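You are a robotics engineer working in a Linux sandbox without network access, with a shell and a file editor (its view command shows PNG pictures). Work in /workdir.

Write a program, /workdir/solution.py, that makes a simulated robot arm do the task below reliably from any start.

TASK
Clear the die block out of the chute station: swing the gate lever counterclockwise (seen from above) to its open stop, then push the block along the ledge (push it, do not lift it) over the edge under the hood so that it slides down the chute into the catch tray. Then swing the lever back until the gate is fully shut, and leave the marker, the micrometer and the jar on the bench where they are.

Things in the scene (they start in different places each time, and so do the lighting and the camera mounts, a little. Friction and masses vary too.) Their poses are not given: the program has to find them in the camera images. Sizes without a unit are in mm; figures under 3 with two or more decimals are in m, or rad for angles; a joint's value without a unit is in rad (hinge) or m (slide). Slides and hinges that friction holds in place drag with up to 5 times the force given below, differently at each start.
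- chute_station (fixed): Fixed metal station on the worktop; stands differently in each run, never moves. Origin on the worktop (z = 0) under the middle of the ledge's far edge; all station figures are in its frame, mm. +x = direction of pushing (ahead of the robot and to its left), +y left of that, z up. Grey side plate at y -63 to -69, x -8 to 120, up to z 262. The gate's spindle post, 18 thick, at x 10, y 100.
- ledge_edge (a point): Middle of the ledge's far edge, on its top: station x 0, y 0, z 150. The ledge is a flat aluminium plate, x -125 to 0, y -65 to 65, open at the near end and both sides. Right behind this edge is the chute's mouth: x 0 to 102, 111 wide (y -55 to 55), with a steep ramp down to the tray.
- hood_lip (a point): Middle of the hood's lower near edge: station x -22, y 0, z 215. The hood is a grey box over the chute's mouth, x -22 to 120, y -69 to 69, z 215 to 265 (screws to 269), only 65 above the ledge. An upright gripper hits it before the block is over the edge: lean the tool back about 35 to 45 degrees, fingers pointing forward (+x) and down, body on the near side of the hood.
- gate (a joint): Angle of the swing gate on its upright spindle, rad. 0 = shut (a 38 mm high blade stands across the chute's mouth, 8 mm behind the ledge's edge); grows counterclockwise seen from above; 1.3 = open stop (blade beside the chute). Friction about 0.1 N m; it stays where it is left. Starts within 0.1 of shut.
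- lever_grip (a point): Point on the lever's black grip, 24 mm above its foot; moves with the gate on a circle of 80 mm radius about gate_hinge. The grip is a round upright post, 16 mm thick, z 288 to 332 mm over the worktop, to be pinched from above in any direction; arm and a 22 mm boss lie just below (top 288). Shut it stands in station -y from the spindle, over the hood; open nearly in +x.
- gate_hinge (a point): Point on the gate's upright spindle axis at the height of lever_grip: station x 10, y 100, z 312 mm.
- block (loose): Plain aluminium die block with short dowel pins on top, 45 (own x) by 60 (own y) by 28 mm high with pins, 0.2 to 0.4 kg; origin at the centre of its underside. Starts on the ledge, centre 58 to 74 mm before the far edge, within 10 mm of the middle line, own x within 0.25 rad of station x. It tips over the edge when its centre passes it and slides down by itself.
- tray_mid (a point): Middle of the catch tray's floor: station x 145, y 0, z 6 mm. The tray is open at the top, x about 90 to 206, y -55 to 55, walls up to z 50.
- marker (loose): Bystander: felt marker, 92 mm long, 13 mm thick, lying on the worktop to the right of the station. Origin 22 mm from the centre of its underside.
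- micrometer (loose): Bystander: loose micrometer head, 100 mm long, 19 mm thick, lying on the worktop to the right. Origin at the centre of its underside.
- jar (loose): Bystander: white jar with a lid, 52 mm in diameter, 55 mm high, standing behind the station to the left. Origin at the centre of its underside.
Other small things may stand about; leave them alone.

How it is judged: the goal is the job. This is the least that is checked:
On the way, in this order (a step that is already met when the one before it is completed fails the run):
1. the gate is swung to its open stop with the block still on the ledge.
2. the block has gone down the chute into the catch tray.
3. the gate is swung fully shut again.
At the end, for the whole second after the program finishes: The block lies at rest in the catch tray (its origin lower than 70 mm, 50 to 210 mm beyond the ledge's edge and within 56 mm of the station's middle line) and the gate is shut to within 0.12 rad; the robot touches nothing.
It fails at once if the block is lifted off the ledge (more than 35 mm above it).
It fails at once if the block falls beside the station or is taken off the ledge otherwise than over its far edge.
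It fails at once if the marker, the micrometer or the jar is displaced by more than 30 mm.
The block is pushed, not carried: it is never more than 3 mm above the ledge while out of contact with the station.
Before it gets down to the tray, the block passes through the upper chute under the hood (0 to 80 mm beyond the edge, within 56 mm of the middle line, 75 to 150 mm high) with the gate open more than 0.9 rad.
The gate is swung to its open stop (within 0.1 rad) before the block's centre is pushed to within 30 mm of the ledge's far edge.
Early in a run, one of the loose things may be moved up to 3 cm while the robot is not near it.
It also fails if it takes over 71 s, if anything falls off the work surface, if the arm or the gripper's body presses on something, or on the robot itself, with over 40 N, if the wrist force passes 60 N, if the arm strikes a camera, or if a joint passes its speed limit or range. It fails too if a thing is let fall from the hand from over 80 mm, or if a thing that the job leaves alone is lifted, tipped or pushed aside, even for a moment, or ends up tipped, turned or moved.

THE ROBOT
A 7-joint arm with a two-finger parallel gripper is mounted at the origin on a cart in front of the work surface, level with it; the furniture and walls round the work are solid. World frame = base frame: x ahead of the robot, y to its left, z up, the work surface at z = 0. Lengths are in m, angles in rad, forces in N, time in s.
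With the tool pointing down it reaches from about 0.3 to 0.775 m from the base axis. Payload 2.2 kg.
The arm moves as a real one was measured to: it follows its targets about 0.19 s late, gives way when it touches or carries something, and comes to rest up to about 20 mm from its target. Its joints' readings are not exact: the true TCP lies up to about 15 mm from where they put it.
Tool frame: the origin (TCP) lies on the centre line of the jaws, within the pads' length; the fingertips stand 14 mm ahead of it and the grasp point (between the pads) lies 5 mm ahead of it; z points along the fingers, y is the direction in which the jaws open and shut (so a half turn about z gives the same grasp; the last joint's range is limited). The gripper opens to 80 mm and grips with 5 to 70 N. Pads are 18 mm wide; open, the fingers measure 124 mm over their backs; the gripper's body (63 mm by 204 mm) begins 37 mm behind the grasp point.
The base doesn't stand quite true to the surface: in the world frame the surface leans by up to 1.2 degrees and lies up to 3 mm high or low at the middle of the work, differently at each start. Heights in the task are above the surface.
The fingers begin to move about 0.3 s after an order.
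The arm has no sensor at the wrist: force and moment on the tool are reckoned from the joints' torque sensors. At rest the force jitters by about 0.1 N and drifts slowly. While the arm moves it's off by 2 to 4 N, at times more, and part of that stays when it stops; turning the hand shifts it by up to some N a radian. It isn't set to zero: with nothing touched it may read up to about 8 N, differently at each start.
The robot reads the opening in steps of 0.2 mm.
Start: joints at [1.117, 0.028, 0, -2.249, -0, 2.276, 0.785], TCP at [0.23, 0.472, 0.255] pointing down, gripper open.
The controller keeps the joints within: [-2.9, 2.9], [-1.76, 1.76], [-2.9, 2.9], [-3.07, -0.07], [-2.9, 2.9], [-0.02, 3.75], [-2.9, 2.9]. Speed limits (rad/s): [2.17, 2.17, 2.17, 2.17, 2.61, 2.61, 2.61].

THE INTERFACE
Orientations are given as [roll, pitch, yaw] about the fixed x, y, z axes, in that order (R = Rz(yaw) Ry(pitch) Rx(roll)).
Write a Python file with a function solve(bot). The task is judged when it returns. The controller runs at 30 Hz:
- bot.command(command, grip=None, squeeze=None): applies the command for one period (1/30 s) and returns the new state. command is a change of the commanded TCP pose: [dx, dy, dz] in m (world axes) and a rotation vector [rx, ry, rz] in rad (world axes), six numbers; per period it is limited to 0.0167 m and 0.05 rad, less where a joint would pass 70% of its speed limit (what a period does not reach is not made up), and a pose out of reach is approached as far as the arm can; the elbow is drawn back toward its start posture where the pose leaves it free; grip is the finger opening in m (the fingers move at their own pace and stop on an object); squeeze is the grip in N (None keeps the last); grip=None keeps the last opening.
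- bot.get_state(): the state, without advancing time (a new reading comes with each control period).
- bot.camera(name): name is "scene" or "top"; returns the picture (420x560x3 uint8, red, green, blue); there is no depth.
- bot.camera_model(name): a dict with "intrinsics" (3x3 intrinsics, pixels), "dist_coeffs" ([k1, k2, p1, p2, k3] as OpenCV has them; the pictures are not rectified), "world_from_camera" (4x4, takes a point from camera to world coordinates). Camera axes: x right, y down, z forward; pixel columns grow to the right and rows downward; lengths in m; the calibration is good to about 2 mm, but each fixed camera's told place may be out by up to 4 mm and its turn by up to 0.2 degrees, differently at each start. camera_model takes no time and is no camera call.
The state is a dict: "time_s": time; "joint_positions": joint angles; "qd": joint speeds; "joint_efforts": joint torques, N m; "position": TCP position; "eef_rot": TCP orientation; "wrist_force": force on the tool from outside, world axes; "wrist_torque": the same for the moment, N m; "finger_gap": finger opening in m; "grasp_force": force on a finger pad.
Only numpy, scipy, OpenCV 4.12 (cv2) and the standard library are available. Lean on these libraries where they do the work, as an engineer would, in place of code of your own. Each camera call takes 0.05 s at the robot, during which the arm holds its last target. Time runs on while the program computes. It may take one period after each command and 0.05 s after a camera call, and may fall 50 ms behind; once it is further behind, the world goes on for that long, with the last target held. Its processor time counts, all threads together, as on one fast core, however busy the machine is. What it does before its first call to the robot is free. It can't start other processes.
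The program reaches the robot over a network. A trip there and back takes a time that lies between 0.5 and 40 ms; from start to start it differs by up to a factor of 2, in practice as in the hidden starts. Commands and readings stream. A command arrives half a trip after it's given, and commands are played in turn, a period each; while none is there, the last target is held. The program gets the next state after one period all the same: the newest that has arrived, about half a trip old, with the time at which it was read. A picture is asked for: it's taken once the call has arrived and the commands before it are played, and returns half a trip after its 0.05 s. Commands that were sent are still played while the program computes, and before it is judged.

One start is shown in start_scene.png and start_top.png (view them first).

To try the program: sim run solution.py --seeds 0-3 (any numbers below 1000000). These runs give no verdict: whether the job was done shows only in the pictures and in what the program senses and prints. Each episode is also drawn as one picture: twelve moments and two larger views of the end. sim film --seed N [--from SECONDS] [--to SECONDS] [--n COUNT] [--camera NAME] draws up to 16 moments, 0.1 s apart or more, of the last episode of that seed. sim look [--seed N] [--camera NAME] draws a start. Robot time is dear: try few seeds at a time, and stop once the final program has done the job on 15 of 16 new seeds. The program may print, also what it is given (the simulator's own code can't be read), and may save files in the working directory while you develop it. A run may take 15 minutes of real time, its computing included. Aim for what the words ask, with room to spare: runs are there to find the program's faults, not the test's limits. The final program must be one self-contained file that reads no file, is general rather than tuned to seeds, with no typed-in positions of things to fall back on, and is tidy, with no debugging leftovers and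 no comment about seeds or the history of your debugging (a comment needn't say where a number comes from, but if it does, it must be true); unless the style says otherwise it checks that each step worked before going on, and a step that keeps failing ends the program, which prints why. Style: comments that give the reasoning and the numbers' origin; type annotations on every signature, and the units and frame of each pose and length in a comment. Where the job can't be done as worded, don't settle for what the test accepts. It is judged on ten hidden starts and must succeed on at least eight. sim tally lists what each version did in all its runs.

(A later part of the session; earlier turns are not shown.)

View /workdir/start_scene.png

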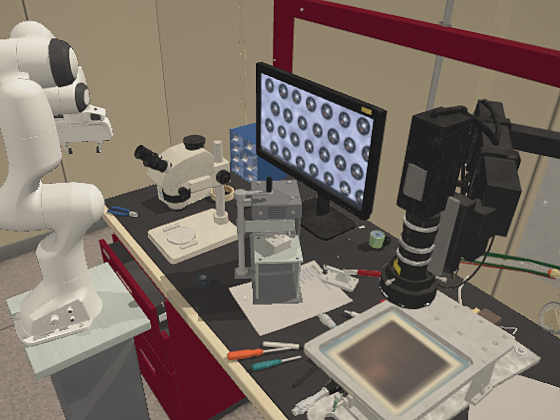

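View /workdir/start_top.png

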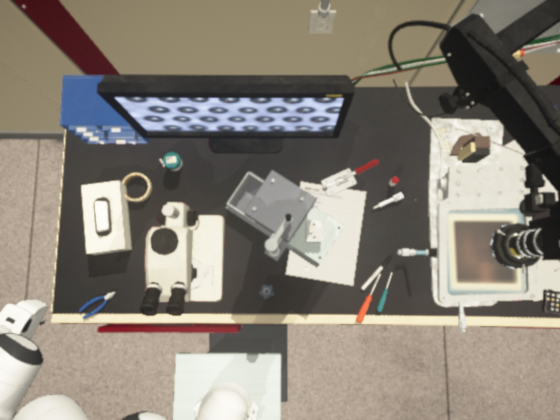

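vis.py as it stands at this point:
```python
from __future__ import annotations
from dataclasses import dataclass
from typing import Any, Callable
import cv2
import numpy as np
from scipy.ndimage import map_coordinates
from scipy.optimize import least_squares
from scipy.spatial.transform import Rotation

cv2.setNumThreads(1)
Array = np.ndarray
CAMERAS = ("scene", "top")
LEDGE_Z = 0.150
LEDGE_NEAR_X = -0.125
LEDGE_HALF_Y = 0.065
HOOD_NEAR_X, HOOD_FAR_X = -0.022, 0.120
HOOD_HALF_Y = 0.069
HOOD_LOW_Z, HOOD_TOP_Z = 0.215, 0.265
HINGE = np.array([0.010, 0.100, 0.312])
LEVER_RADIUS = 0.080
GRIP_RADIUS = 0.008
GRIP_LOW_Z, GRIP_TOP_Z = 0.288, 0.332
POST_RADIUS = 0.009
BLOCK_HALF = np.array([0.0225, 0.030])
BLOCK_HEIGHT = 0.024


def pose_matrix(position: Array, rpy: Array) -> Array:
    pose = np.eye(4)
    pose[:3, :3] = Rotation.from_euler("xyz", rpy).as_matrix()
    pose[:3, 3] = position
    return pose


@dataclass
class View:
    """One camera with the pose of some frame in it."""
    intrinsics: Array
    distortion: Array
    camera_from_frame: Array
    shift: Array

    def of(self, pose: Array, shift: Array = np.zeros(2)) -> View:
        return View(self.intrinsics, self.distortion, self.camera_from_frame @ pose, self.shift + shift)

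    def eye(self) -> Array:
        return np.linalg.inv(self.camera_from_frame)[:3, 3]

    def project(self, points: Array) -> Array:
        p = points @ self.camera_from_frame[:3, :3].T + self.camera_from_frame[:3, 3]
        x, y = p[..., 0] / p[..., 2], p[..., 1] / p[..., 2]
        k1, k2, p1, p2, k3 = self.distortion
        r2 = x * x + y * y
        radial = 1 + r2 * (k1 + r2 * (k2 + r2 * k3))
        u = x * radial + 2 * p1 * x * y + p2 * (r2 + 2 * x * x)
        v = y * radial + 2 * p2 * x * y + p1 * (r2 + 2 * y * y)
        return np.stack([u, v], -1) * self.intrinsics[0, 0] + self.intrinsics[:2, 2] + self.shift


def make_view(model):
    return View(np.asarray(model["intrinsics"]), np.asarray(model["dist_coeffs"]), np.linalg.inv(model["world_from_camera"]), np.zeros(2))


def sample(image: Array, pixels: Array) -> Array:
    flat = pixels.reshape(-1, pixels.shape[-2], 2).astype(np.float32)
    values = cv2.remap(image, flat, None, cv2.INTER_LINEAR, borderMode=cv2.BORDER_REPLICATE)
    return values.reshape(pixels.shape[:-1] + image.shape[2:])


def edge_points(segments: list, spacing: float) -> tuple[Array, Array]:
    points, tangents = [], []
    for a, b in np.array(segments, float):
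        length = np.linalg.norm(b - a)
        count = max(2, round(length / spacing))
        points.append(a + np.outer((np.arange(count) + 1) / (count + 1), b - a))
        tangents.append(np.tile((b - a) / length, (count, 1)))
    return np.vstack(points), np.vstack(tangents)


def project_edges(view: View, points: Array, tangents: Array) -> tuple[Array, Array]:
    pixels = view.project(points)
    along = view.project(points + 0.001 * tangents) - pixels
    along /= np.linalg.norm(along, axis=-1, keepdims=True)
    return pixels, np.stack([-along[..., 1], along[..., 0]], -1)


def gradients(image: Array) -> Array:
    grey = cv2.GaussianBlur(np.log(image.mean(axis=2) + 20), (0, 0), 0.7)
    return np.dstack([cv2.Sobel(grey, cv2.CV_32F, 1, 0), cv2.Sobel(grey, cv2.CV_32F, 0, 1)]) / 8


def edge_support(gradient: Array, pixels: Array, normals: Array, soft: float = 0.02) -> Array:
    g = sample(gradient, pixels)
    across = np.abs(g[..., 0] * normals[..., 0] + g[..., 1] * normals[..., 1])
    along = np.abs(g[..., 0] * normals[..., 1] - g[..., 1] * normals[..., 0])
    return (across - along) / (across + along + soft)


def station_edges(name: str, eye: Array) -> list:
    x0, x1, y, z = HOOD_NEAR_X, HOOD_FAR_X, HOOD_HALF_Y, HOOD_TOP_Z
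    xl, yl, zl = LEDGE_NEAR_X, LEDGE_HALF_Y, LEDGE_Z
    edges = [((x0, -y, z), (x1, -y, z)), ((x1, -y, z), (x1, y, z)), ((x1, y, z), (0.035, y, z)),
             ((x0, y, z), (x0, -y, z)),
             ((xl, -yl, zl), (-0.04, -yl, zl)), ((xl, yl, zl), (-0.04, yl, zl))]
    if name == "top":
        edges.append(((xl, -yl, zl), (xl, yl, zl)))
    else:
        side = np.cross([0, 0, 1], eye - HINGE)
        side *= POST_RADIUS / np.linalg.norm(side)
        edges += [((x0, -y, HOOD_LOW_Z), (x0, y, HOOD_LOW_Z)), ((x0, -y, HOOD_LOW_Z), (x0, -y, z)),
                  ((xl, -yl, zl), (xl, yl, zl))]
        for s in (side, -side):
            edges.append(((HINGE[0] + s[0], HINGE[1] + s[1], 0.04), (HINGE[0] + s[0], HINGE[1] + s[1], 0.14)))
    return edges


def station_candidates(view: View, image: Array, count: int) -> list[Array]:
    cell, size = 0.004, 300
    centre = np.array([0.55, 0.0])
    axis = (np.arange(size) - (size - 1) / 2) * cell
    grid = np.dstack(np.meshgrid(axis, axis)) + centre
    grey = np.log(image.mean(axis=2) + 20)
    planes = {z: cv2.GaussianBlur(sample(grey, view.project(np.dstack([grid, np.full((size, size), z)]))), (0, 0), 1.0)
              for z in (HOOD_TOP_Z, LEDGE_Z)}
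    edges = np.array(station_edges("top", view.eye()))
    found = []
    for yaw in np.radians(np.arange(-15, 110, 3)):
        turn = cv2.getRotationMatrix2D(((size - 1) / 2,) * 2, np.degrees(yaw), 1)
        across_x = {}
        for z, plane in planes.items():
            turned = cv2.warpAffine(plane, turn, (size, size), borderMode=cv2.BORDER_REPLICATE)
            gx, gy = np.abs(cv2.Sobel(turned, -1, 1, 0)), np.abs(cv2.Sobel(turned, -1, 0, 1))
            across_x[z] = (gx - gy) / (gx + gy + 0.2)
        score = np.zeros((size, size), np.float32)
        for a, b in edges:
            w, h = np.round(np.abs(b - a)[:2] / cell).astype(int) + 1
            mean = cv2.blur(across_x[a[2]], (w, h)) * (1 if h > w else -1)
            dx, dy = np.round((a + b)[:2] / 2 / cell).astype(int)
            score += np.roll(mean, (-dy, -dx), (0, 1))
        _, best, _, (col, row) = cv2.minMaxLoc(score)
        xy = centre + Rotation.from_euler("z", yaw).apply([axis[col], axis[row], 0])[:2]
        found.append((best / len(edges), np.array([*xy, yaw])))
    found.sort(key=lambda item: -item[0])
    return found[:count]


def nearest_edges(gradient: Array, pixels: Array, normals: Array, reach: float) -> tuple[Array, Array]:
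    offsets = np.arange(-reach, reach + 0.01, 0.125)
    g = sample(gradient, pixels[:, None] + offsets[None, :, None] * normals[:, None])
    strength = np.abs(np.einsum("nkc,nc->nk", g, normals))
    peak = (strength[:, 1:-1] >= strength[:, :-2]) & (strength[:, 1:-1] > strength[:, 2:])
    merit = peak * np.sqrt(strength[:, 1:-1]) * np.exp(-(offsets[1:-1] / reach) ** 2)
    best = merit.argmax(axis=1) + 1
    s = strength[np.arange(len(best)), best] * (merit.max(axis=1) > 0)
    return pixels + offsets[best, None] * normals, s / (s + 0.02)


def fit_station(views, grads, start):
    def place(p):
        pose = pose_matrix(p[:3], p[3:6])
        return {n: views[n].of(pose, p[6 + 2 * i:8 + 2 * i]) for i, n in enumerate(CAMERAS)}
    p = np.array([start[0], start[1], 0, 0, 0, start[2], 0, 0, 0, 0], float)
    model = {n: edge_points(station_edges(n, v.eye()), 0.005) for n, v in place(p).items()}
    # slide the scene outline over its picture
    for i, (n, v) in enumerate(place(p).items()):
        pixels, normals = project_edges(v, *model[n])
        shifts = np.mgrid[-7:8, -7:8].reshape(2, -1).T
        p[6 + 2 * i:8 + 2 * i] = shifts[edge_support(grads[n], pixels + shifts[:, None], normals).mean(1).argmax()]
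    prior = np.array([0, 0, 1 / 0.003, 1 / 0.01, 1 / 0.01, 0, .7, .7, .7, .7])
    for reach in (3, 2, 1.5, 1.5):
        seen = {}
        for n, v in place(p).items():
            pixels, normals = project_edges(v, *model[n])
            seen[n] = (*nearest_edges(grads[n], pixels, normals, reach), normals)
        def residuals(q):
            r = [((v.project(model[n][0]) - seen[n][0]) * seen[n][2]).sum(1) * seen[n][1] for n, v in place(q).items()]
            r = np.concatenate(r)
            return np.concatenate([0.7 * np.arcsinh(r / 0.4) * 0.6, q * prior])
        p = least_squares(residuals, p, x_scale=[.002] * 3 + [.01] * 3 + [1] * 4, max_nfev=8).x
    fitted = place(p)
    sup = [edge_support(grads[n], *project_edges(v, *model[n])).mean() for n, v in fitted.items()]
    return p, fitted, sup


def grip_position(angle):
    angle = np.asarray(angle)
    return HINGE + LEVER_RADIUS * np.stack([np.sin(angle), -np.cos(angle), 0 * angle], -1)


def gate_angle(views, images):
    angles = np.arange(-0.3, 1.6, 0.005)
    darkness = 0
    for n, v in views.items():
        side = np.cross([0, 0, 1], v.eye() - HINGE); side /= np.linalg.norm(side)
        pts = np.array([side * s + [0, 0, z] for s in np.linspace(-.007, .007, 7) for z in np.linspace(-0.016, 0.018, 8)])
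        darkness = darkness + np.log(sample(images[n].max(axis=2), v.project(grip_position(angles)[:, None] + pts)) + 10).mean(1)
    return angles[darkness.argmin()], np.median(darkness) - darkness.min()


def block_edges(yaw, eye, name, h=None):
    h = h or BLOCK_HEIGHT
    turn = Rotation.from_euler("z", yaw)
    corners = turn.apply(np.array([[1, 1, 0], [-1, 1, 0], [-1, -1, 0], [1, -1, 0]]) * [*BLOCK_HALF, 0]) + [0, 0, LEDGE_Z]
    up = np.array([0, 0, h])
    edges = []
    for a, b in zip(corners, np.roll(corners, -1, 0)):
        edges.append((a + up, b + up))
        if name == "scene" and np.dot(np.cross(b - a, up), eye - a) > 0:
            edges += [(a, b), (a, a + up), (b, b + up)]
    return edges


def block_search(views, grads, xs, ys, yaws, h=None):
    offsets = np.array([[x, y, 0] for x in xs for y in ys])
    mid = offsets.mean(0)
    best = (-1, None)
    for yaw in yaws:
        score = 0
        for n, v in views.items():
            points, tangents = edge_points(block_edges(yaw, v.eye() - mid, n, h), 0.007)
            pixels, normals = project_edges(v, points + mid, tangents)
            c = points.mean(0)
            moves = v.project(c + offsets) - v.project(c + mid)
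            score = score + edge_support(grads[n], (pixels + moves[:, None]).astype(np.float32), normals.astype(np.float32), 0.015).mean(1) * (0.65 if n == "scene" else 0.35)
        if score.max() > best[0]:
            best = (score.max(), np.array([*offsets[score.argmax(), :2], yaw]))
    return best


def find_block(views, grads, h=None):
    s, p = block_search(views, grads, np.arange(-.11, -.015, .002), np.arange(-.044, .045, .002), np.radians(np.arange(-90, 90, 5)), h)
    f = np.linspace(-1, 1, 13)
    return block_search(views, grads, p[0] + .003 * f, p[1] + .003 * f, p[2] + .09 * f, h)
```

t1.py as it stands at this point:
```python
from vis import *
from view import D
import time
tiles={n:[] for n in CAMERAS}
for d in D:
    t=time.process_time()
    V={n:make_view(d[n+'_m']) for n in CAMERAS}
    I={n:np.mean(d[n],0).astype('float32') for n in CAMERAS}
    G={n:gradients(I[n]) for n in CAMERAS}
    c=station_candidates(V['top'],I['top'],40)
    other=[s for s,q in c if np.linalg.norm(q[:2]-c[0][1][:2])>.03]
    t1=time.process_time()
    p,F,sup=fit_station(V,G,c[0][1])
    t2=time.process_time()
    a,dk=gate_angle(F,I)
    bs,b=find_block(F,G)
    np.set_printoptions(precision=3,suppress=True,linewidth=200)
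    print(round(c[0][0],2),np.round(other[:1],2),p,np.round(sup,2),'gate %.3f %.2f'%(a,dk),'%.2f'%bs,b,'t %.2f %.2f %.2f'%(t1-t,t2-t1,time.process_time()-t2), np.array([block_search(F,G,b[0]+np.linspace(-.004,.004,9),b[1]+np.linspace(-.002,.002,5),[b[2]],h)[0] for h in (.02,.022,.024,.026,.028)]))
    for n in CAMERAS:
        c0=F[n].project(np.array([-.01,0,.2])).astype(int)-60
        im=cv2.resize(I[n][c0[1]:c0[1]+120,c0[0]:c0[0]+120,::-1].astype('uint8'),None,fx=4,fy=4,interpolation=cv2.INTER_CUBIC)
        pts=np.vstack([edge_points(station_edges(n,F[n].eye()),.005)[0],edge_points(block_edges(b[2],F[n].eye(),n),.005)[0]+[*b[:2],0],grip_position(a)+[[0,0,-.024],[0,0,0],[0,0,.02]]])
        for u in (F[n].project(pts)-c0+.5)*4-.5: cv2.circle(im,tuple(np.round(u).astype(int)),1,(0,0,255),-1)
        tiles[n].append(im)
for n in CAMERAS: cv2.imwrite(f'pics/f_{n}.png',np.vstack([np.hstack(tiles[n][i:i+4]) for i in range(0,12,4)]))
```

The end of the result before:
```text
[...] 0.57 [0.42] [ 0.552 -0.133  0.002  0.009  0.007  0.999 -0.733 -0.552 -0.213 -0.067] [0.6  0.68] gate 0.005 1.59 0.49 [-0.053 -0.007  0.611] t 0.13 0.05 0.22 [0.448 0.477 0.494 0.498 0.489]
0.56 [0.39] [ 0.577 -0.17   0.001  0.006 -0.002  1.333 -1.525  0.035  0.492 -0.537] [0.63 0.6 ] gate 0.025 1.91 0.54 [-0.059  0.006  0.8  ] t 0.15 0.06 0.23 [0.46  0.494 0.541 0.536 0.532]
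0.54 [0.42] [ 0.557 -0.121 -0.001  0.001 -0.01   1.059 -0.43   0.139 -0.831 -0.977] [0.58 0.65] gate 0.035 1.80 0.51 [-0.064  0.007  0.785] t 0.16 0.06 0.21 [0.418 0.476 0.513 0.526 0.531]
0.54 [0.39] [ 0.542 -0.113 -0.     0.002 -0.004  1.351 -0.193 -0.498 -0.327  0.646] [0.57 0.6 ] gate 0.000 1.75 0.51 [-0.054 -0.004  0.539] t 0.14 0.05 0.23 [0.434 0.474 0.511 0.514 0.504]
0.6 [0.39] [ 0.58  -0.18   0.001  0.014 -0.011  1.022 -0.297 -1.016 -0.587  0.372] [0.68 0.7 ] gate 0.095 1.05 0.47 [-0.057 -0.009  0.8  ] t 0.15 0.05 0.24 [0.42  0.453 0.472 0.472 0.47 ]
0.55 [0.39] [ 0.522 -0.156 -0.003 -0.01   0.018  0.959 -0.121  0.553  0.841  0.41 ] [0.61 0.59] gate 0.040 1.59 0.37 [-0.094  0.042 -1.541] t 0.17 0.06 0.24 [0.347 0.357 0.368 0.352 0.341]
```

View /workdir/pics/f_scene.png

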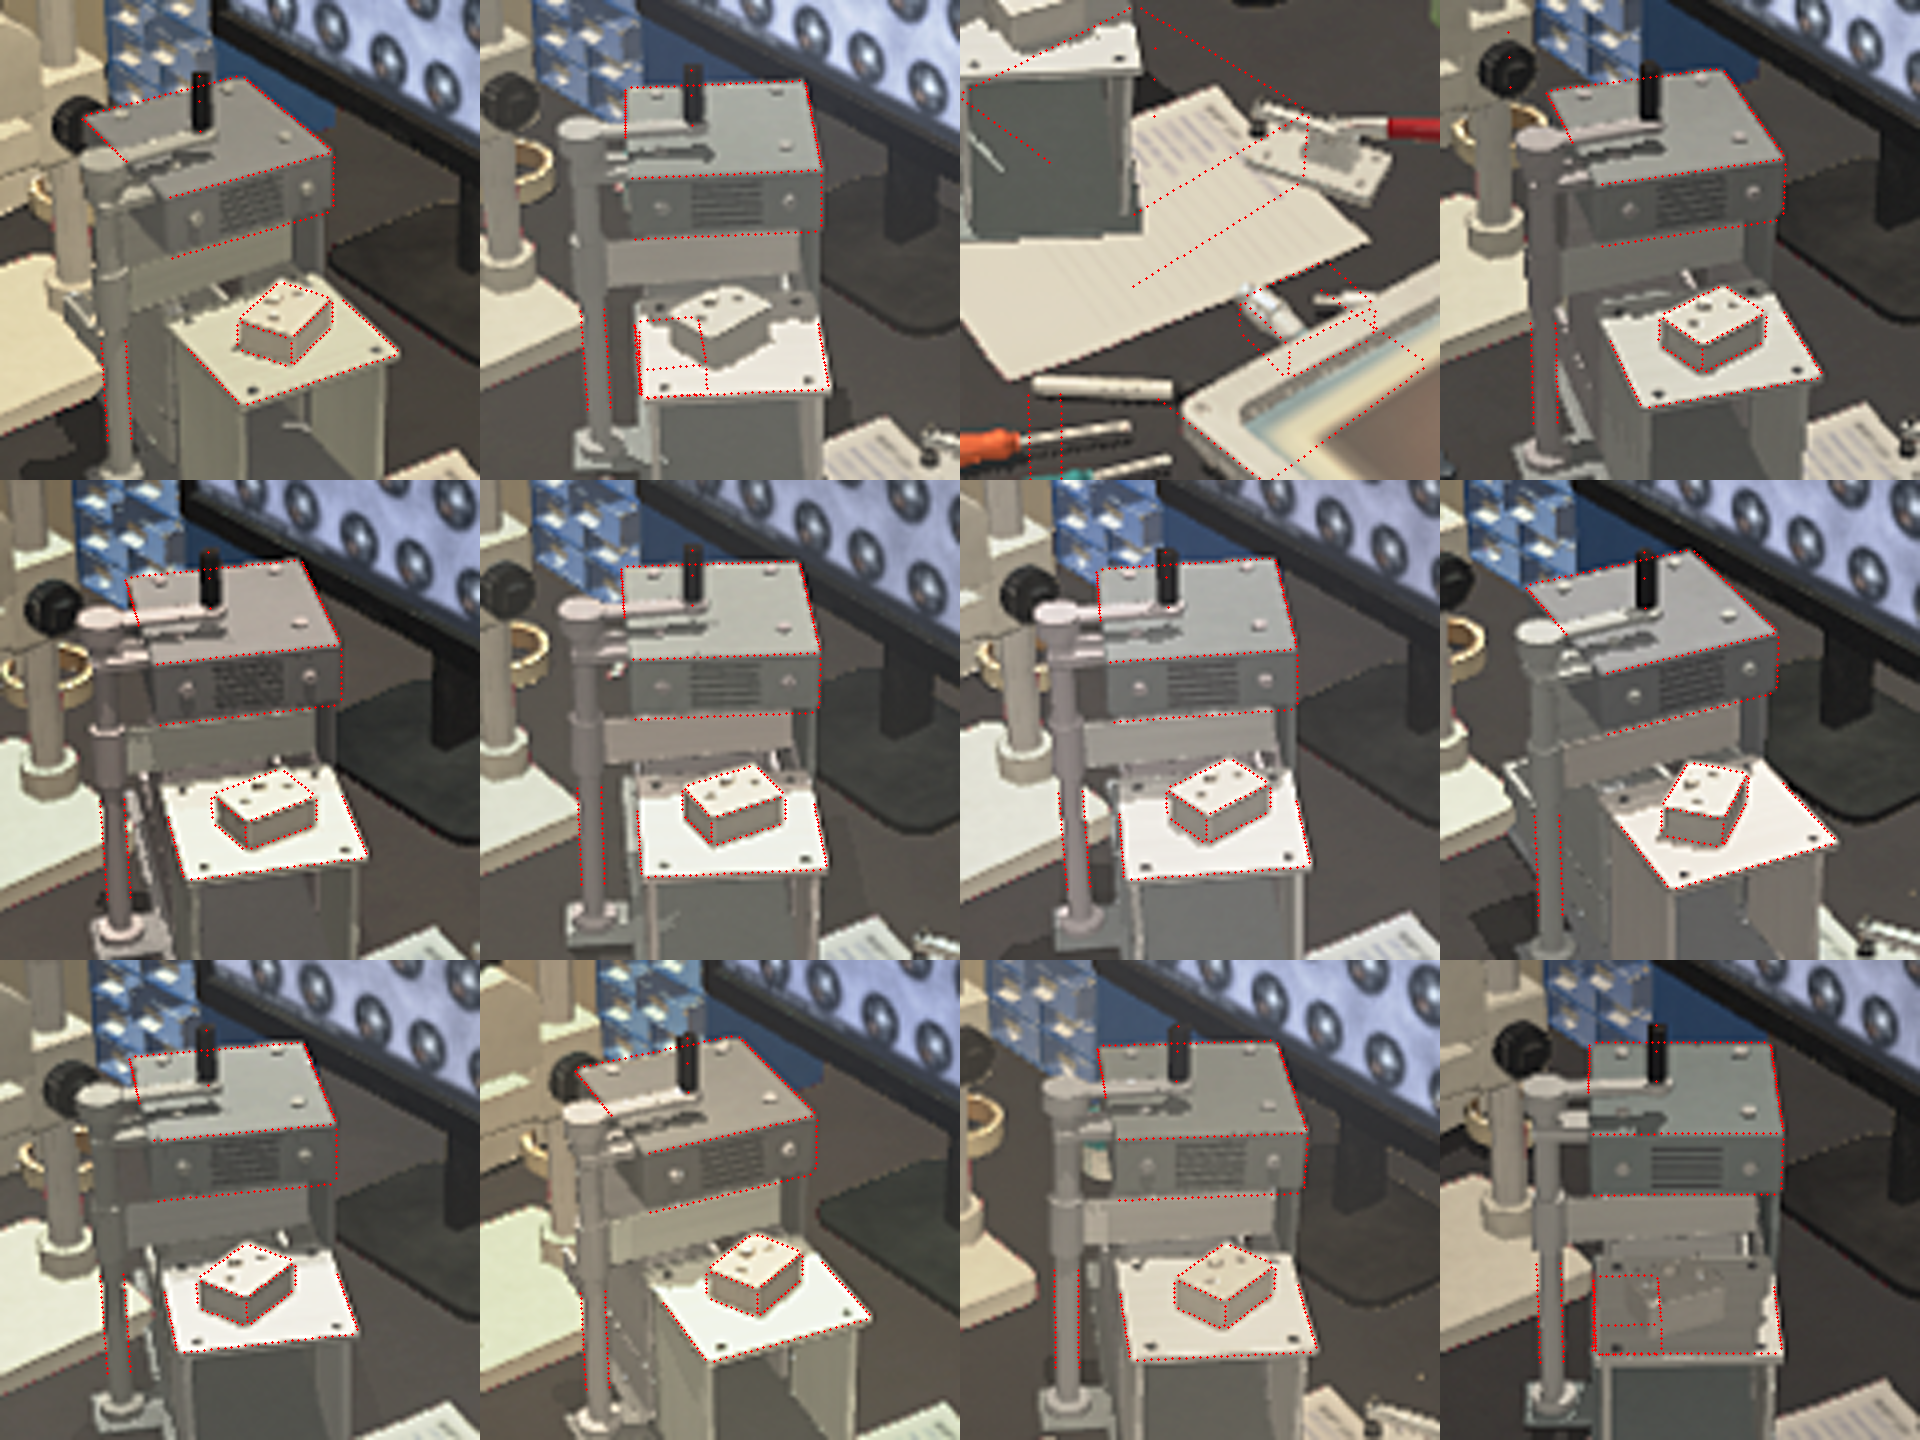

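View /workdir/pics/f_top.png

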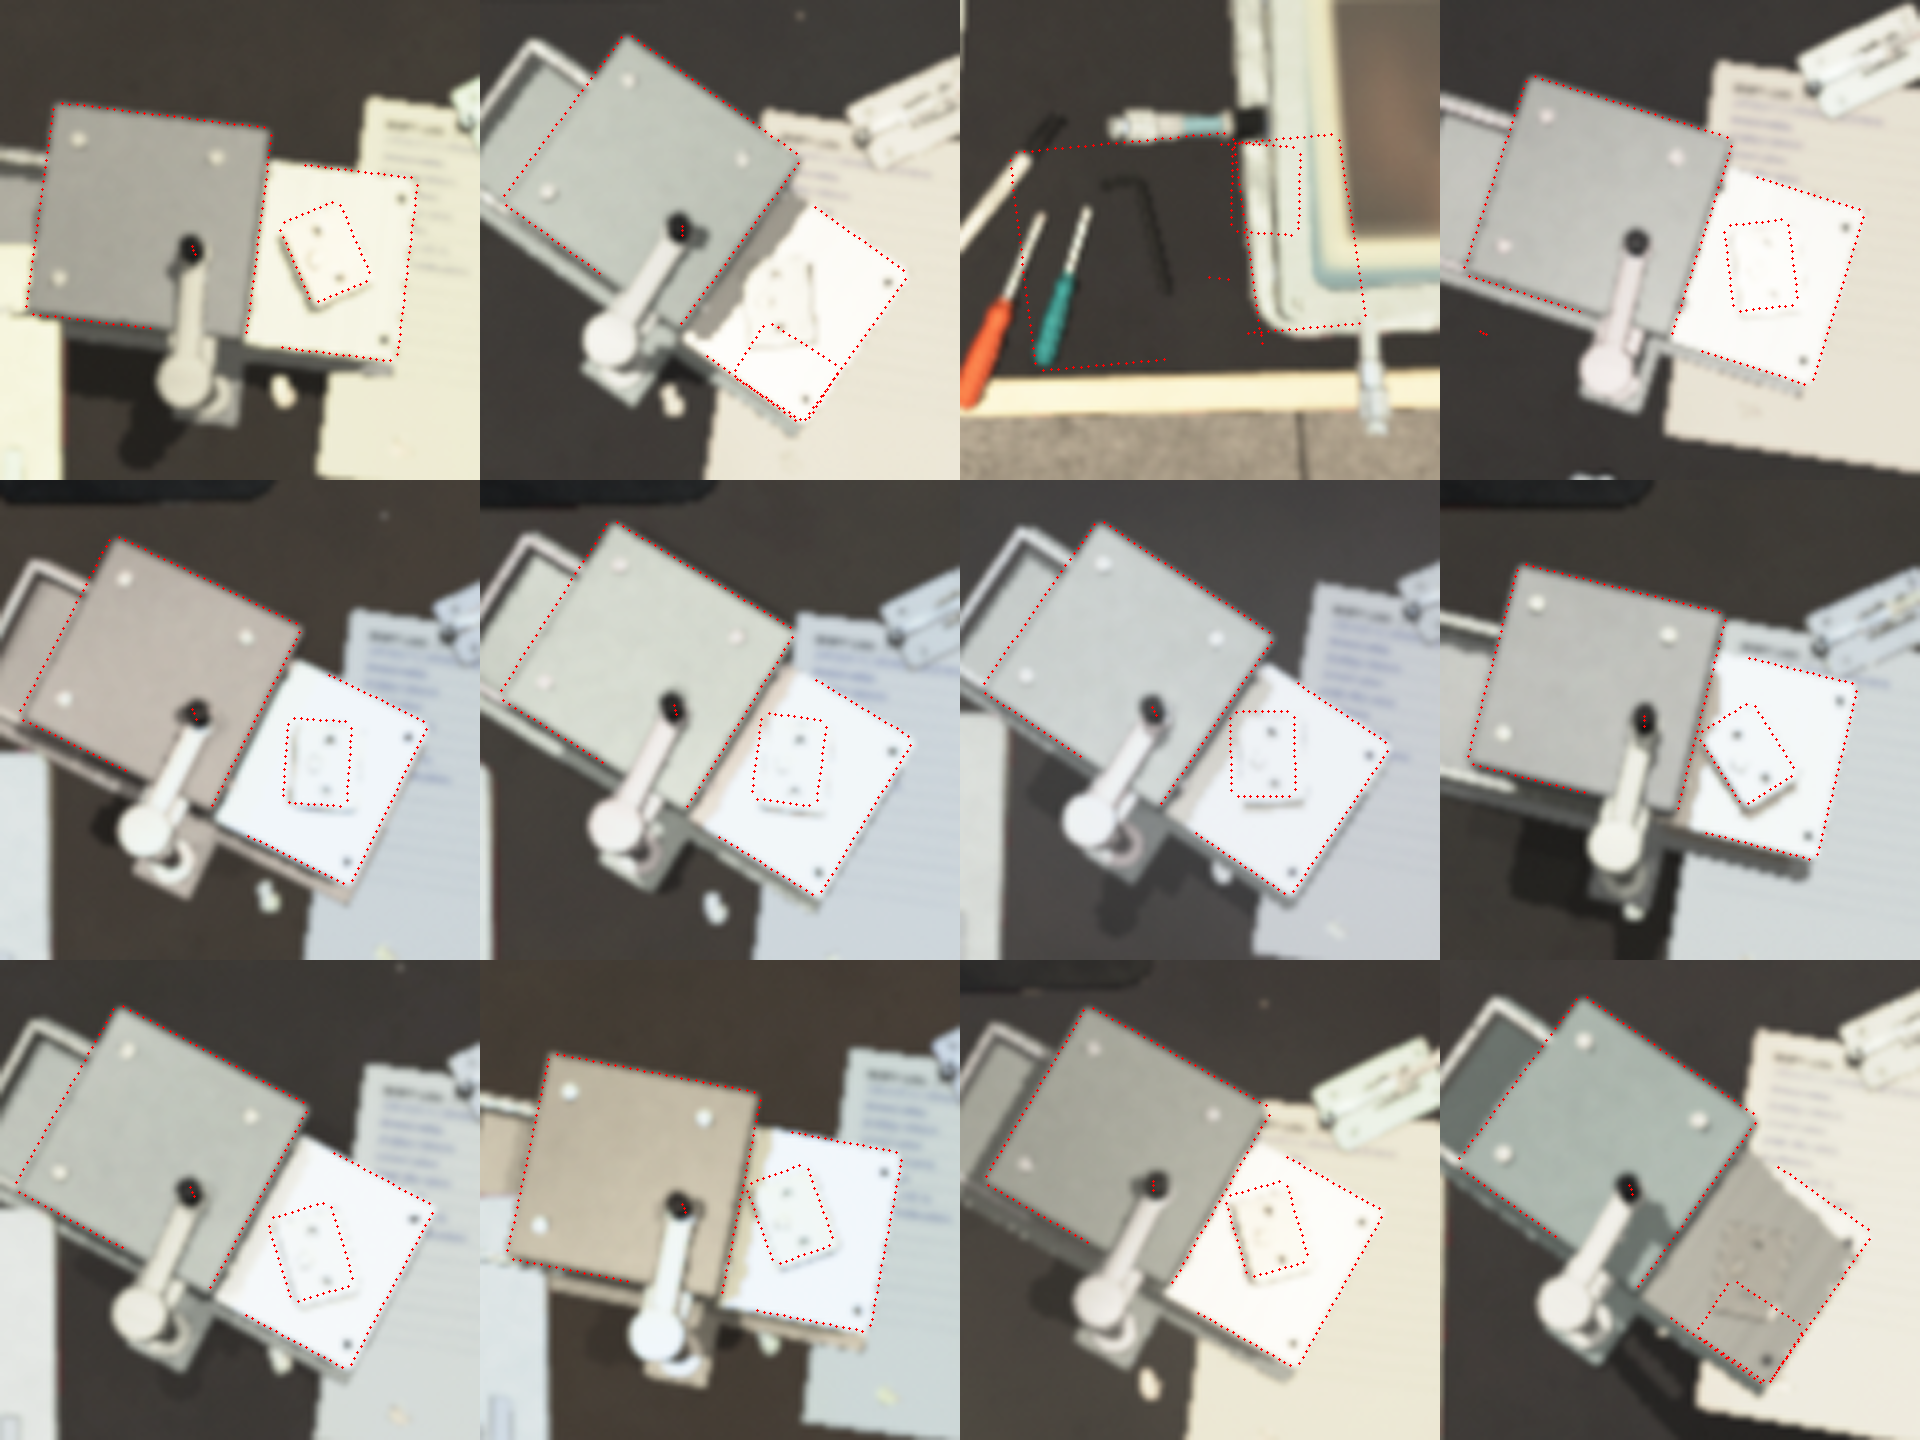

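```bash
cd /workdir; python3 - <<'E'
import re
s=open('vis.py').read()
a=s.index('def station_candidates'); b=s.index('def nearest_edges')
s=s[:a]+'''def station_candidates(views, images, count: int) -> list[Array]:
    cell, size = 0.004, 260
    centre = np.array([0.55, 0.0])
    axis = (np.arange(size) - (size - 1) / 2) * cell
    grid = np.dstack(np.meshgrid(axis, axis)) + centre
    planes = {}
    for name, view in views.items():
        grey = np.log(images[name].mean(axis=2) + 20)
        for z in (HOOD_TOP_Z, LEDGE_Z):
            plane = sample(grey, view.project(np.dstack([grid, np.full((size, size), z)])))
            planes[name, z] = cv2.GaussianBlur(plane, (0, 0), 1.0)
    edges = np.array(station_edges("top", views["top"].eye()))
    found = []
    for yaw in np.radians(np.arange(-15, 110, 3)):
        turn = cv2.getRotationMatrix2D(((size - 1) / 2,) * 2, np.degrees(yaw), 1)
        score = {name: np.zeros((size, size), np.float32) for name in views}
        for (name, z), plane in planes.items():
            turned = cv2.warpAffine(plane, turn, (size, size), borderMode=cv2.BORDER_REPLICATE)
            gx, gy = np.abs(cv2.Sobel(turned, -1, 1, 0)), np.abs(cv2.Sobel(turned, -1, 0, 1))
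            across_x = (gx - gy) / (gx + gy + 0.2)
            for a, b in edges[edges[:, 0, 2] == z]:
                w, h = np.round(np.abs(b - a)[:2] / cell).astype(int) + 1
                mean = cv2.blur(across_x, (w, h)) * (1 if h > w else -1)
                dx, dy = np.round((a + b)[:2] / 2 / cell).astype(int)
                score[name] += np.roll(mean, (-dy, -dx), (0, 1))
        _, best, _, (col, row) = cv2.minMaxLoc(score["top"] + cv2.dilate(score["scene"], np.ones((7, 7))))
        xy = centre + Rotation.from_euler("z", yaw).apply([axis[col], axis[row], 0])[:2]
        found.append((best / len(edges), np.array([*xy, yaw])))
    found.sort(key=lambda item: -item[0])
    return found[:count]


'''+s[b:]
a=s.index('def gate_angle'); b=s.index('def block_edges')
s=s[:a]+'''def gate_angle(views, images):
    angles = np.arange(-0.3, 1.6, 0.005)
    centres = grip_position(angles)[:, None]
    contrast = 0
    for n, v in views.items():
        side = np.cross([0, 0, 1], v.eye() - HINGE); side /= np.linalg.norm(side)
        level = np.log(images[n].max(axis=2) + 10)
        inside = np.array([side * s + [0, 0, z] for s in np.linspace(-.007, .007, 7) for z in np.linspace(-0.016, 0.018, 8)])
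        arm = (HINGE - centres) * np.linspace(0.25, 0.7, 8)[:, None] + centres + [0, 0, GRIP_LOW_Z - HINGE[2]]
        contrast = contrast + sample(level, v.project(arm)).mean(1) - sample(level, v.project(centres + inside)).mean(1)
    return angles[contrast.argmax()], contrast.max()


'''+s[b:]
s=s.replace('''            score = score + edge_support(grads[n], (pixels + moves[:, None]).astype(np.float32), normals.astype(np.float32), 0.015).mean(1) * (0.65 if n == "scene" else 0.35)''','''            score = score + edge_support(grads[n], (pixels + moves[:, None]).astype(np.float32), normals.astype(np.float32), 0.015).mean(1) * (0.7 if n == "scene" else 0.3)''')
s=s.replace('''def find_block(views, grads, h=None):
''','''def find_block(views, grads, h=None):
    grads = {n: g.copy() for n, g in grads.items()}
    for n, v in views.items():
        for edge in station_edges(n, v.eye()):
            a, b = np.round(v.project(np.array(edge))).astype(int)
            cv2.line(grads[n], a, b, (0, 0), 4)
''').replace("BLOCK_HEIGHT = 0.024","BLOCK_HEIGHT = 0.025")
open('vis.py','w').write(s)
E
sed -i "s/station_candidates(V\['top'\],I\['top'\],40)/station_candidates(V,I,40)/" t1.py; python3 t1.py
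cat > exp1.py <<'E'
import pickle,time
exec(open('/workdir/vis.py').read().replace('from __future__ import annotations','').replace('-> View','').replace('@dataclass\nclass View:','class View:\n    def __init__(s,a,b,c,d): s.intrinsics,s.distortion,s.camera_from_frame,s.shift=a,b,c,d'))
def solve(bot):
    L=[];P={}
    V={n:make_view(bot.camera_model(n)) for n in CAMERAS}
    def pics(): return {n:bot.camera(n) for n in CAMERAS}
    I={n:v.astype('float32') for n,v in pics().items()}
    G={n:gradients(I[n]) for n in CAMERAS}
    p,F,sup=fit_station(V,G,station_candidates(V,I,1)[0][1])
    S=pose_matrix(p[:3],p[3:6]); RS=Rotation.from_matrix(S[:3,:3])
    s=bot.get_state()
    C={'p':s['position'].copy(),'R':Rotation.from_euler('xyz',s['eef_rot'])}
    def step(pp,R,tag,**k):
        s=bot.command(np.r_[pp-C['p'],(R*C['R'].inv()).as_rotvec()],**k); C['p']=pp;C['R']=R
        L.append((tag,pp,R.as_quat(),s)); return s
    def move(ps,R,T,tag,hold=0.8,stop=None,**k):
        pp=RS.apply(ps)+S[:3,3]; R=RS*R; p0,R0=C['p'],C['R']; rv=(R*R0.inv()).as_rotvec(); n=int(T*30)
        f0=bot.get_state()['wrist_force']
        for i in range(1,n+1):
            u=i/n
            if not stop: u=u*u*(3-2*u)
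            s=step(p0+u*(pp-p0),Rotation.from_rotvec(u*rv)*R0,tag,**k)
            if stop and np.linalg.norm(s['wrist_force']-f0)>stop: break
        for i in range(int(hold*30)): s=step(C['p'],C['R'],tag+'h',**k)
        print(tag,'t %.1f'%s['time_s'],'err mm',np.round(RS.inv().apply(s['position']-C['p'])*1e3,1),'rot',np.round((Rotation.from_euler('xyz',s['eef_rot'])*C['R'].inv()).as_rotvec(),3),'pos',np.round(RS.inv().apply(s['position']-S[:3,3])*1e3,1),'F',np.round(RS.inv().apply(s['wrist_force']),1),'q',np.round(s['joint_positions'],2))
    def snap(t): P[t]=(pics(),bot.get_state())
    def tool(yaw,lean=0): return Rotation.from_euler('y',-lean)*Rotation.from_euler('xyz',[np.pi,0,yaw])
    st=RS.inv().apply(C['p']-S[:3,3])
    move(st+[0,0,.22],RS.inv()*C['R'],1.5,'up',0)
    move([.01,.02,.46],tool(0),3,'over')
    move([.01,.02,.38],tool(0),1,'a'); snap('a_open')
    move([.01,.02,.38],tool(0),.1,'a2',1.2,grip=0.); snap('a_shut')
    move([.075,-.015,.38],tool(0),1,'b')
    move([.075,-.015,.31],tool(0),1,'b2'); snap('b')
    move([.075,-.015,.24],tool(0),3.5,'touch',stop=10); snap('touch')
    move([.075,-.015,.40],tool(0),1,'c')
    move([-.15,0,.38],tool(0,.3),2,'d',0)
    move([-.14,0,.22],tool(0,.785),2,'e'); snap('e_shut')
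    move([-.14,0,.22],tool(0,.785),.1,'e2',1.2,grip=.08); snap('e_open')
    move([-.14,0,.22],tool(0,.785),.1,'e3',1.2,grip=.03); snap('e_30')
    move([-.12,0,.22],tool(0,.785),1,'f')
    move([-.12,0.01,.22],tool(0,.785),1,'g')
    move([-.12,-0.01,.22],tool(0,.785),1,'h')
    move([-.12,0,.21],tool(0,.785),1,'i')
    pickle.dump(dict(L=L,P=P,p=p,m={n:bot.camera_model(n) for n in CAMERAS},I=I),open(f'/workdir/data/e{time.time_ns()}.pkl','wb'))
E
sim run exp1.py --seeds 0-1
```

```text
1.03 [0.57] [ 0.552 -0.111 -0.001  0.014 -0.006  1.43   0.401  0.112 -0.747  1.193] [0.6  0.55] gate 0.070 2.88 0.52 [-0.067 -0.002  0.524] t 0.21 0.05 0.20 [0.401 0.476 0.517 0.528 0.539]
1.04 [0.62] [ 0.559 -0.177  0.001  0.007 -0.003  0.944 -0.591 -0.682 -0.791 -0.902] [0.67 0.55] gate 0.000 2.38 0.45 [-0.058  0.007  0.668] t 0.20 0.05 0.20 [0.354 0.407 0.447 0.449 0.439]
0.92 [0.61] [ 0.538 -0.172 -0.002  0.003 -0.01   0.992 -1.594 -0.143 -0.068 -0.929] [0.63 0.43] gate -0.035 2.98 0.37 [-0.061  0.005  0.496] t 0.20 0.05 0.20 [0.349 0.371 0.373 0.358 0.359]
1.08 [0.59] [ 0.524 -0.181 -0.001 -0.018 -0.008  1.247 -0.21   1.173  0.594 -0.172] [0.61 0.57] gate 0.060 2.49 0.52 [-0.067 -0.002  0.421] t 0.20 0.05 0.20 [0.505 0.53  0.542 0.51  0.498]
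1.11 [0.55] [ 0.567 -0.13  -0.001  0.005 -0.006  1.089 -0.132  0.334 -0.626 -0.271] [0.58 0.67] gate -0.025 2.94 0.50 [-0.066 -0.003  0.364] t 0.20 0.05 0.20 [0.446 0.462 0.49  0.508 0.514]
1.17 [0.58] [ 0.575 -0.153  0.     0.005  0.009  0.986 -0.596  0.012 -0.227  0.214] [0.62 0.66] gate 0.045 2.50 0.56 [-0.058 -0.004  0.421] t 0.20 0.05 0.21 [0.486 0.529 0.559 0.564 0.559]
1.16 [0.54] [ 0.552 -0.133  0.002  0.009  0.007  0.999 -0.733 -0.552 -0.213 -0.067] [0.6  0.68] gate 0.005 2.34 0.52 [-0.055 -0.007  0.596] t 0.21 0.05 0.21 [0.443 0.501 0.52  0.523 0.516]
1.15 [0.58] [ 0.577 -0.17   0.001  0.006 -0.002  1.333 -1.525  0.035  0.492 -0.537] [0.63 0.6 ] gate 0.010 3.05 0.55 [-0.06   0.007  0.785] t 0.21 0.05 0.21 [0.469 0.519 0.542 0.547 0.542]
1.13 [0.59] [ 0.557 -0.121 -0.001  0.001 -0.01   1.059 -0.43   0.139 -0.831 -0.977] [0.58 0.65] gate 0.035 2.50 0.55 [-0.065  0.008  0.785] t 0.21 0.05 0.21 [0.423 0.504 0.537 0.547 0.559]
1.07 [0.55] [ 0.542 -0.113 -0.     0.002 -0.004  1.351 -0.142 -0.449 -0.298  0.617] [0.57 0.6 ] gate 0.005 2.47 0.54 [-0.055 -0.004  0.539] t 0.21 0.05 0.22 [0.462 0.503 0.534 0.543 0.531]
1.17 [0.53] [ 0.58  -0.18   0.001  0.014 -0.011  1.022 -0.297 -1.016 -0.587  0.372] [0.68 0.7 ] gate 0.090 2.11 0.48 [-0.057 -0.009  0.815] t 0.21 0.05 0.20 [0.438 0.466 0.488 0.482 0.479]
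1.07 [0.57] [ 0.522 -0.156 -0.003 -0.01   0.018  0.959 -0.121  0.553  0.841  0.41 ] [0.61 0.59] gate 0.040 2.87 0.30 [-0.067  0.009  0.391] t 0.20 0.05 0.20 [0.282 0.287 0.294 0.294 0.295]
seed 0: ran (33.1 s, 0.2 s of it while the program computed)
  peaks (forces smoothed over 0.04 s; joint_speed as a share of its limit): {'wrist_N': 4.26, 'joint_speed': 0.25}
  printed:
    up t 1.8 err mm [  1.9   0.9 -15.4] rot [ 0.015 -0.007 -0.001] pos [335.5 649.8 450.2] F [ 3.1 -1.1 -4.9] q [ 1.12 -0.12 -0.   -1.89 -0.    1.78  0.79]
    over t 5.6 err mm [-0.  -0.9 -4.7] rot [-0.01 -0.01 -0.01] pos [ 10.   19.1 455.3] F [ 1.2  0.7 -3.6] q [ 0.14  0.03 -0.44 -1.71  0.01  1.75 -0.44]
    a t 7.4 err mm [ 0.2 -1.1 -1.1] rot [-0.002  0.018 -0.009] pos [ 10.2  18.9 378.9] F [ 3.1  1.1 -3.6] q [-0.05  0.06 -0.23 -1.86  0.01  1.9  -0.44]
    a2 t 8.8 err mm [ 0.7 -1.1 -1.6] rot [ 0.003  0.017 -0.008] pos [ 10.7  18.9 378.4] F [ 3.8  0.3 -3. ] q [-0.14  0.06 -0.15 -1.86  0.01  1.9  -0.44]
    b t 10.8 err mm [-1.3 -0.9 -4.2] rot [-0.01  -0.014  0.019] pos [ 73.7 -15.9 375.8] F [ 2.8  0.1 -3. ] q [-0.15  0.22 -0.06 -1.67  0.01  1.9  -0.39]
    b2 t 12.6 err mm [-0.8 -1.4 -1.1] rot [-0.001  0.015  0.019] pos [ 74.2 -16.4 308.9] F [ 4.1 -1.5 -3.4] q [-0.17  0.28 -0.04 -1.76  0.01  2.01 -0.39]
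    touch t 14.9 err mm [-0.8 -0.9  4.9] rot [0.001 0.011 0.018] pos [ 74.2 -15.9 287.6] F [2.  2.7 1.1] q [-0.18  0.29 -0.03 -1.79  0.01  2.07 -0.39]
    c t 16.8 err mm [ 0.8 -3.  -4.2] rot [-0.001 -0.015  0.018] pos [ 75.8 -18.  395.8] F [ 2.7  0.3 -5.2] q [-0.19  0.22 -0.02 -1.61  0.01  1.85 -0.39]
    d t 18.8 err mm [ 4.6 -7.8 -3.1] rot [-0.01   0.026 -0.008] pos [-145.4   -7.8  376.9] F [ 4.2  0.1 -3.1] q [-0.5   0.05 -0.14 -1.9   0.3   1.91 -0.9 ]
    e t 21.6 err mm [ 0.6  1.1 -0.8] rot [0.013 0.015 0.005] pos [-139.4    1.1  219.2] F [ 2.2  0.4 -0.9] q [-0.78  0.28  0.02 -2.07  0.87  2.   -1.43]
    e2 t 23.0 err mm [ 1.7 -0.8  1.7] rot [0.018 0.001 0.001] pos [-138.3   -0.8  221.7] F [ 2.4  0.4 -1.4] q [-0.84  0.28  0.09 -2.07  0.87  2.01 -1.43]
    e3 t 24.5 err mm [ 1.8 -1.3  2.1] rot [ 0.018 -0.005  0.001] pos [-138.2   -1.3  222.1] F [ 1.6  0.  -1.8] q [-0.89  0.28  0.14 -2.07  0.87  2.02 -1.43]
    f t 26.4 err mm [ 0.  -0.8 -0.2] rot [ 0.007 -0.01   0.022] pos [-120.    -0.8  219.8] F [-0.2 -0.2  0.6] q [-0.89  0.28  0.18 -2.08  0.87  2.05 -1.43]
    g t 28.2 err mm [ 0.3 -4.4 -5. ] rot [ 0.015 -0.     0.021] pos [-119.7    5.6  215. ] F [ 2.2 -1.3 -0.6] q [-0.9   0.27  0.19 -2.1   0.87  2.05 -1.43]
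    h t 30.0 err mm [ 0.9  6.  -0.9] rot [ 0.007 -0.011  0.015] pos [-119.1   -4.   219.1] F [ 1.9  0.6 -1.4] q [-0.91  0.28  0.2  -2.08  0.87  2.06 -1.43]
    i t 31.8 err mm [ 0.9 -1.   0.9] rot [ 0.013 -0.001  0.01 ] pos [-119.1   -1.   210.9] F [ 1.8 -1.7  0.9] q [-0.92  0.29  0.21 -2.09  0.87  2.07 -1.43]
seed 1: ran (33.81 s, 0.32 s of it while the program computed)
  peaks (forces smoothed over 0.04 s; joint_speed as a share of its limit): {'wrist_N': 11.82, 'joint_speed': 0.31}
  printed:
    up t 1.9 err mm [  2.2   0.3 -14.6] rot [ 0.015 -0.007 -0.004] pos [535.3 404.7 449.6] F [-2.4 -0.3 -1. ] q [ 1.12 -0.12 -0.   -1.89 -0.    1.78  0.79]
    over t 5.7 err mm [-0.5  1.9 -3.6] rot [-0.008  0.    -0.013] pos [  9.5  21.9 456.4] F [-1.  -0.1  0.4] q [ 0.25 -0.05 -0.43 -1.8  -0.02  1.74 -0.8 ]
    a t 7.5 err mm [-0.9 -0.6 -0.5] rot [-0.01   0.021 -0.013] pos [  9.1  19.4 379.5] F [-0.8 -1.8  0.4] q [ 0.05 -0.01 -0.23 -1.95 -0.01  1.91 -0.81]
    a2 t 8.9 err mm [-0.9 -0.6 -0.4] rot [-0.009  0.021 -0.013] pos [  9.1  19.4 379.6] F [-1.1 -2.   0.8] q [-0.03 -0.01 -0.15 -1.95 -0.01  1.91 -0.81]
    b t 10.8 err mm [-3.5  2.7 -3.6] rot [-0.006  0.003  0.019] pos [ 71.5 -12.3 376.4] F [-2.2 -2.  -0.8] q [-0.03  0.08 -0.04 -1.85  0.    1.92 -0.74]
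    b2 t 12.6 err mm [-2.1 -0.9 -0.9] rot [-0.006  0.018  0.021] pos [ 72.9 -15.9 309.1] F [-2.8 -1.7  0.8] q [-0.04  0.15 -0.03 -1.94  0.    2.05 -0.74]
    touch t 15.6 err mm [-2.1 -0.5 15.3] rot [-0.006  0.013  0.021] pos [ 72.9 -15.5 285.3] F [-1.2  4.5 10.3] q [-0.05  0.16 -0.02 -1.98  0.    2.12 -0.74]
    c t 17.5 err mm [-1.6 -3.  -3.8] rot [-0.005 -0.013  0.019] pos [ 73.4 -18.  396.2] F [-1.4 -0.5 -1.9] q [-0.06  0.08 -0.02 -1.8   0.    1.88 -0.74]
    d t 19.5 err mm [ 4.8  2.7 -4.1] rot [-0.025  0.002 -0.016] pos [-145.2    2.7  375.9] F [-3.1 -1.9 -1.3] q [-0.41  0.18 -0.13 -1.72  0.29  1.77 -1.24]
    e t 22.3 err mm [ 0.7 -0.6 -2.6] rot [-0.008  0.004 -0.009] pos [-139.3   -0.6  217.4] F [-3.6 -1.2 -2.3] q [-0.74  0.48  0.12 -1.75  0.63  1.76 -1.53]
    e2 t 23.7 err mm [ 1.4  0.1 -0.7] rot [ 0.005 -0.007 -0.   ] pos [-1.386e+02  1.000e-01  2.193e+02] F [-1.6 -1.9 -2. ] q [-0.8   0.49  0.18 -1.75  0.61  1.76 -1.53]
    e3 t 25.1 err mm [ 1.6  1.2 -0.2] rot [ 0.01  -0.011  0.009] pos [-138.4    1.2  219.8] F [-1.7 -2.  -2.3] q [-0.83  0.49  0.22 -1.75  0.6   1.76 -1.53]
    f t 27.1 err mm [-0.9 -2.8 -2.5] rot [ 0.018 -0.008  0.02 ] pos [-120.9   -2.8  217.5] F [-4.1 -1.4 -2.9] q [-0.84  0.49  0.26 -1.76  0.6   1.78 -1.51]
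    g t 28.9 err mm [-1.1 -4.8 -4.3] rot [0.022 0.001 0.013] pos [-121.1    5.2  215.7] F [-2.8 -3.8 -3.3] q [-0.85  0.48  0.26 -1.79  0.6   1.78 -1.51]
    h t 30.6 err mm [ 1.7  5.7 -0.4] rot [ 0.016 -0.01   0.011] pos [-118.3   -4.3  219.6] F [-1.8 -0.1 -2.7] q [-0.85  0.49  0.28 -1.77  0.6   1.79 -1.5 ]
    i t 32.5 err mm [ 1.1 -1.7  1.3] rot [ 0.018 -0.001  0.006] pos [-118.9   -1.7  211.3] F [-2.6  0.4 -1.7] q [-0.85  0.5   0.28 -1.78  0.59  1.8  -1.5 ]
seed 0 drawn, picture: /workdir/pics/film_14_0.png
seed 1 drawn, picture: /workdir/pics/film_14_1.png
2 run
```

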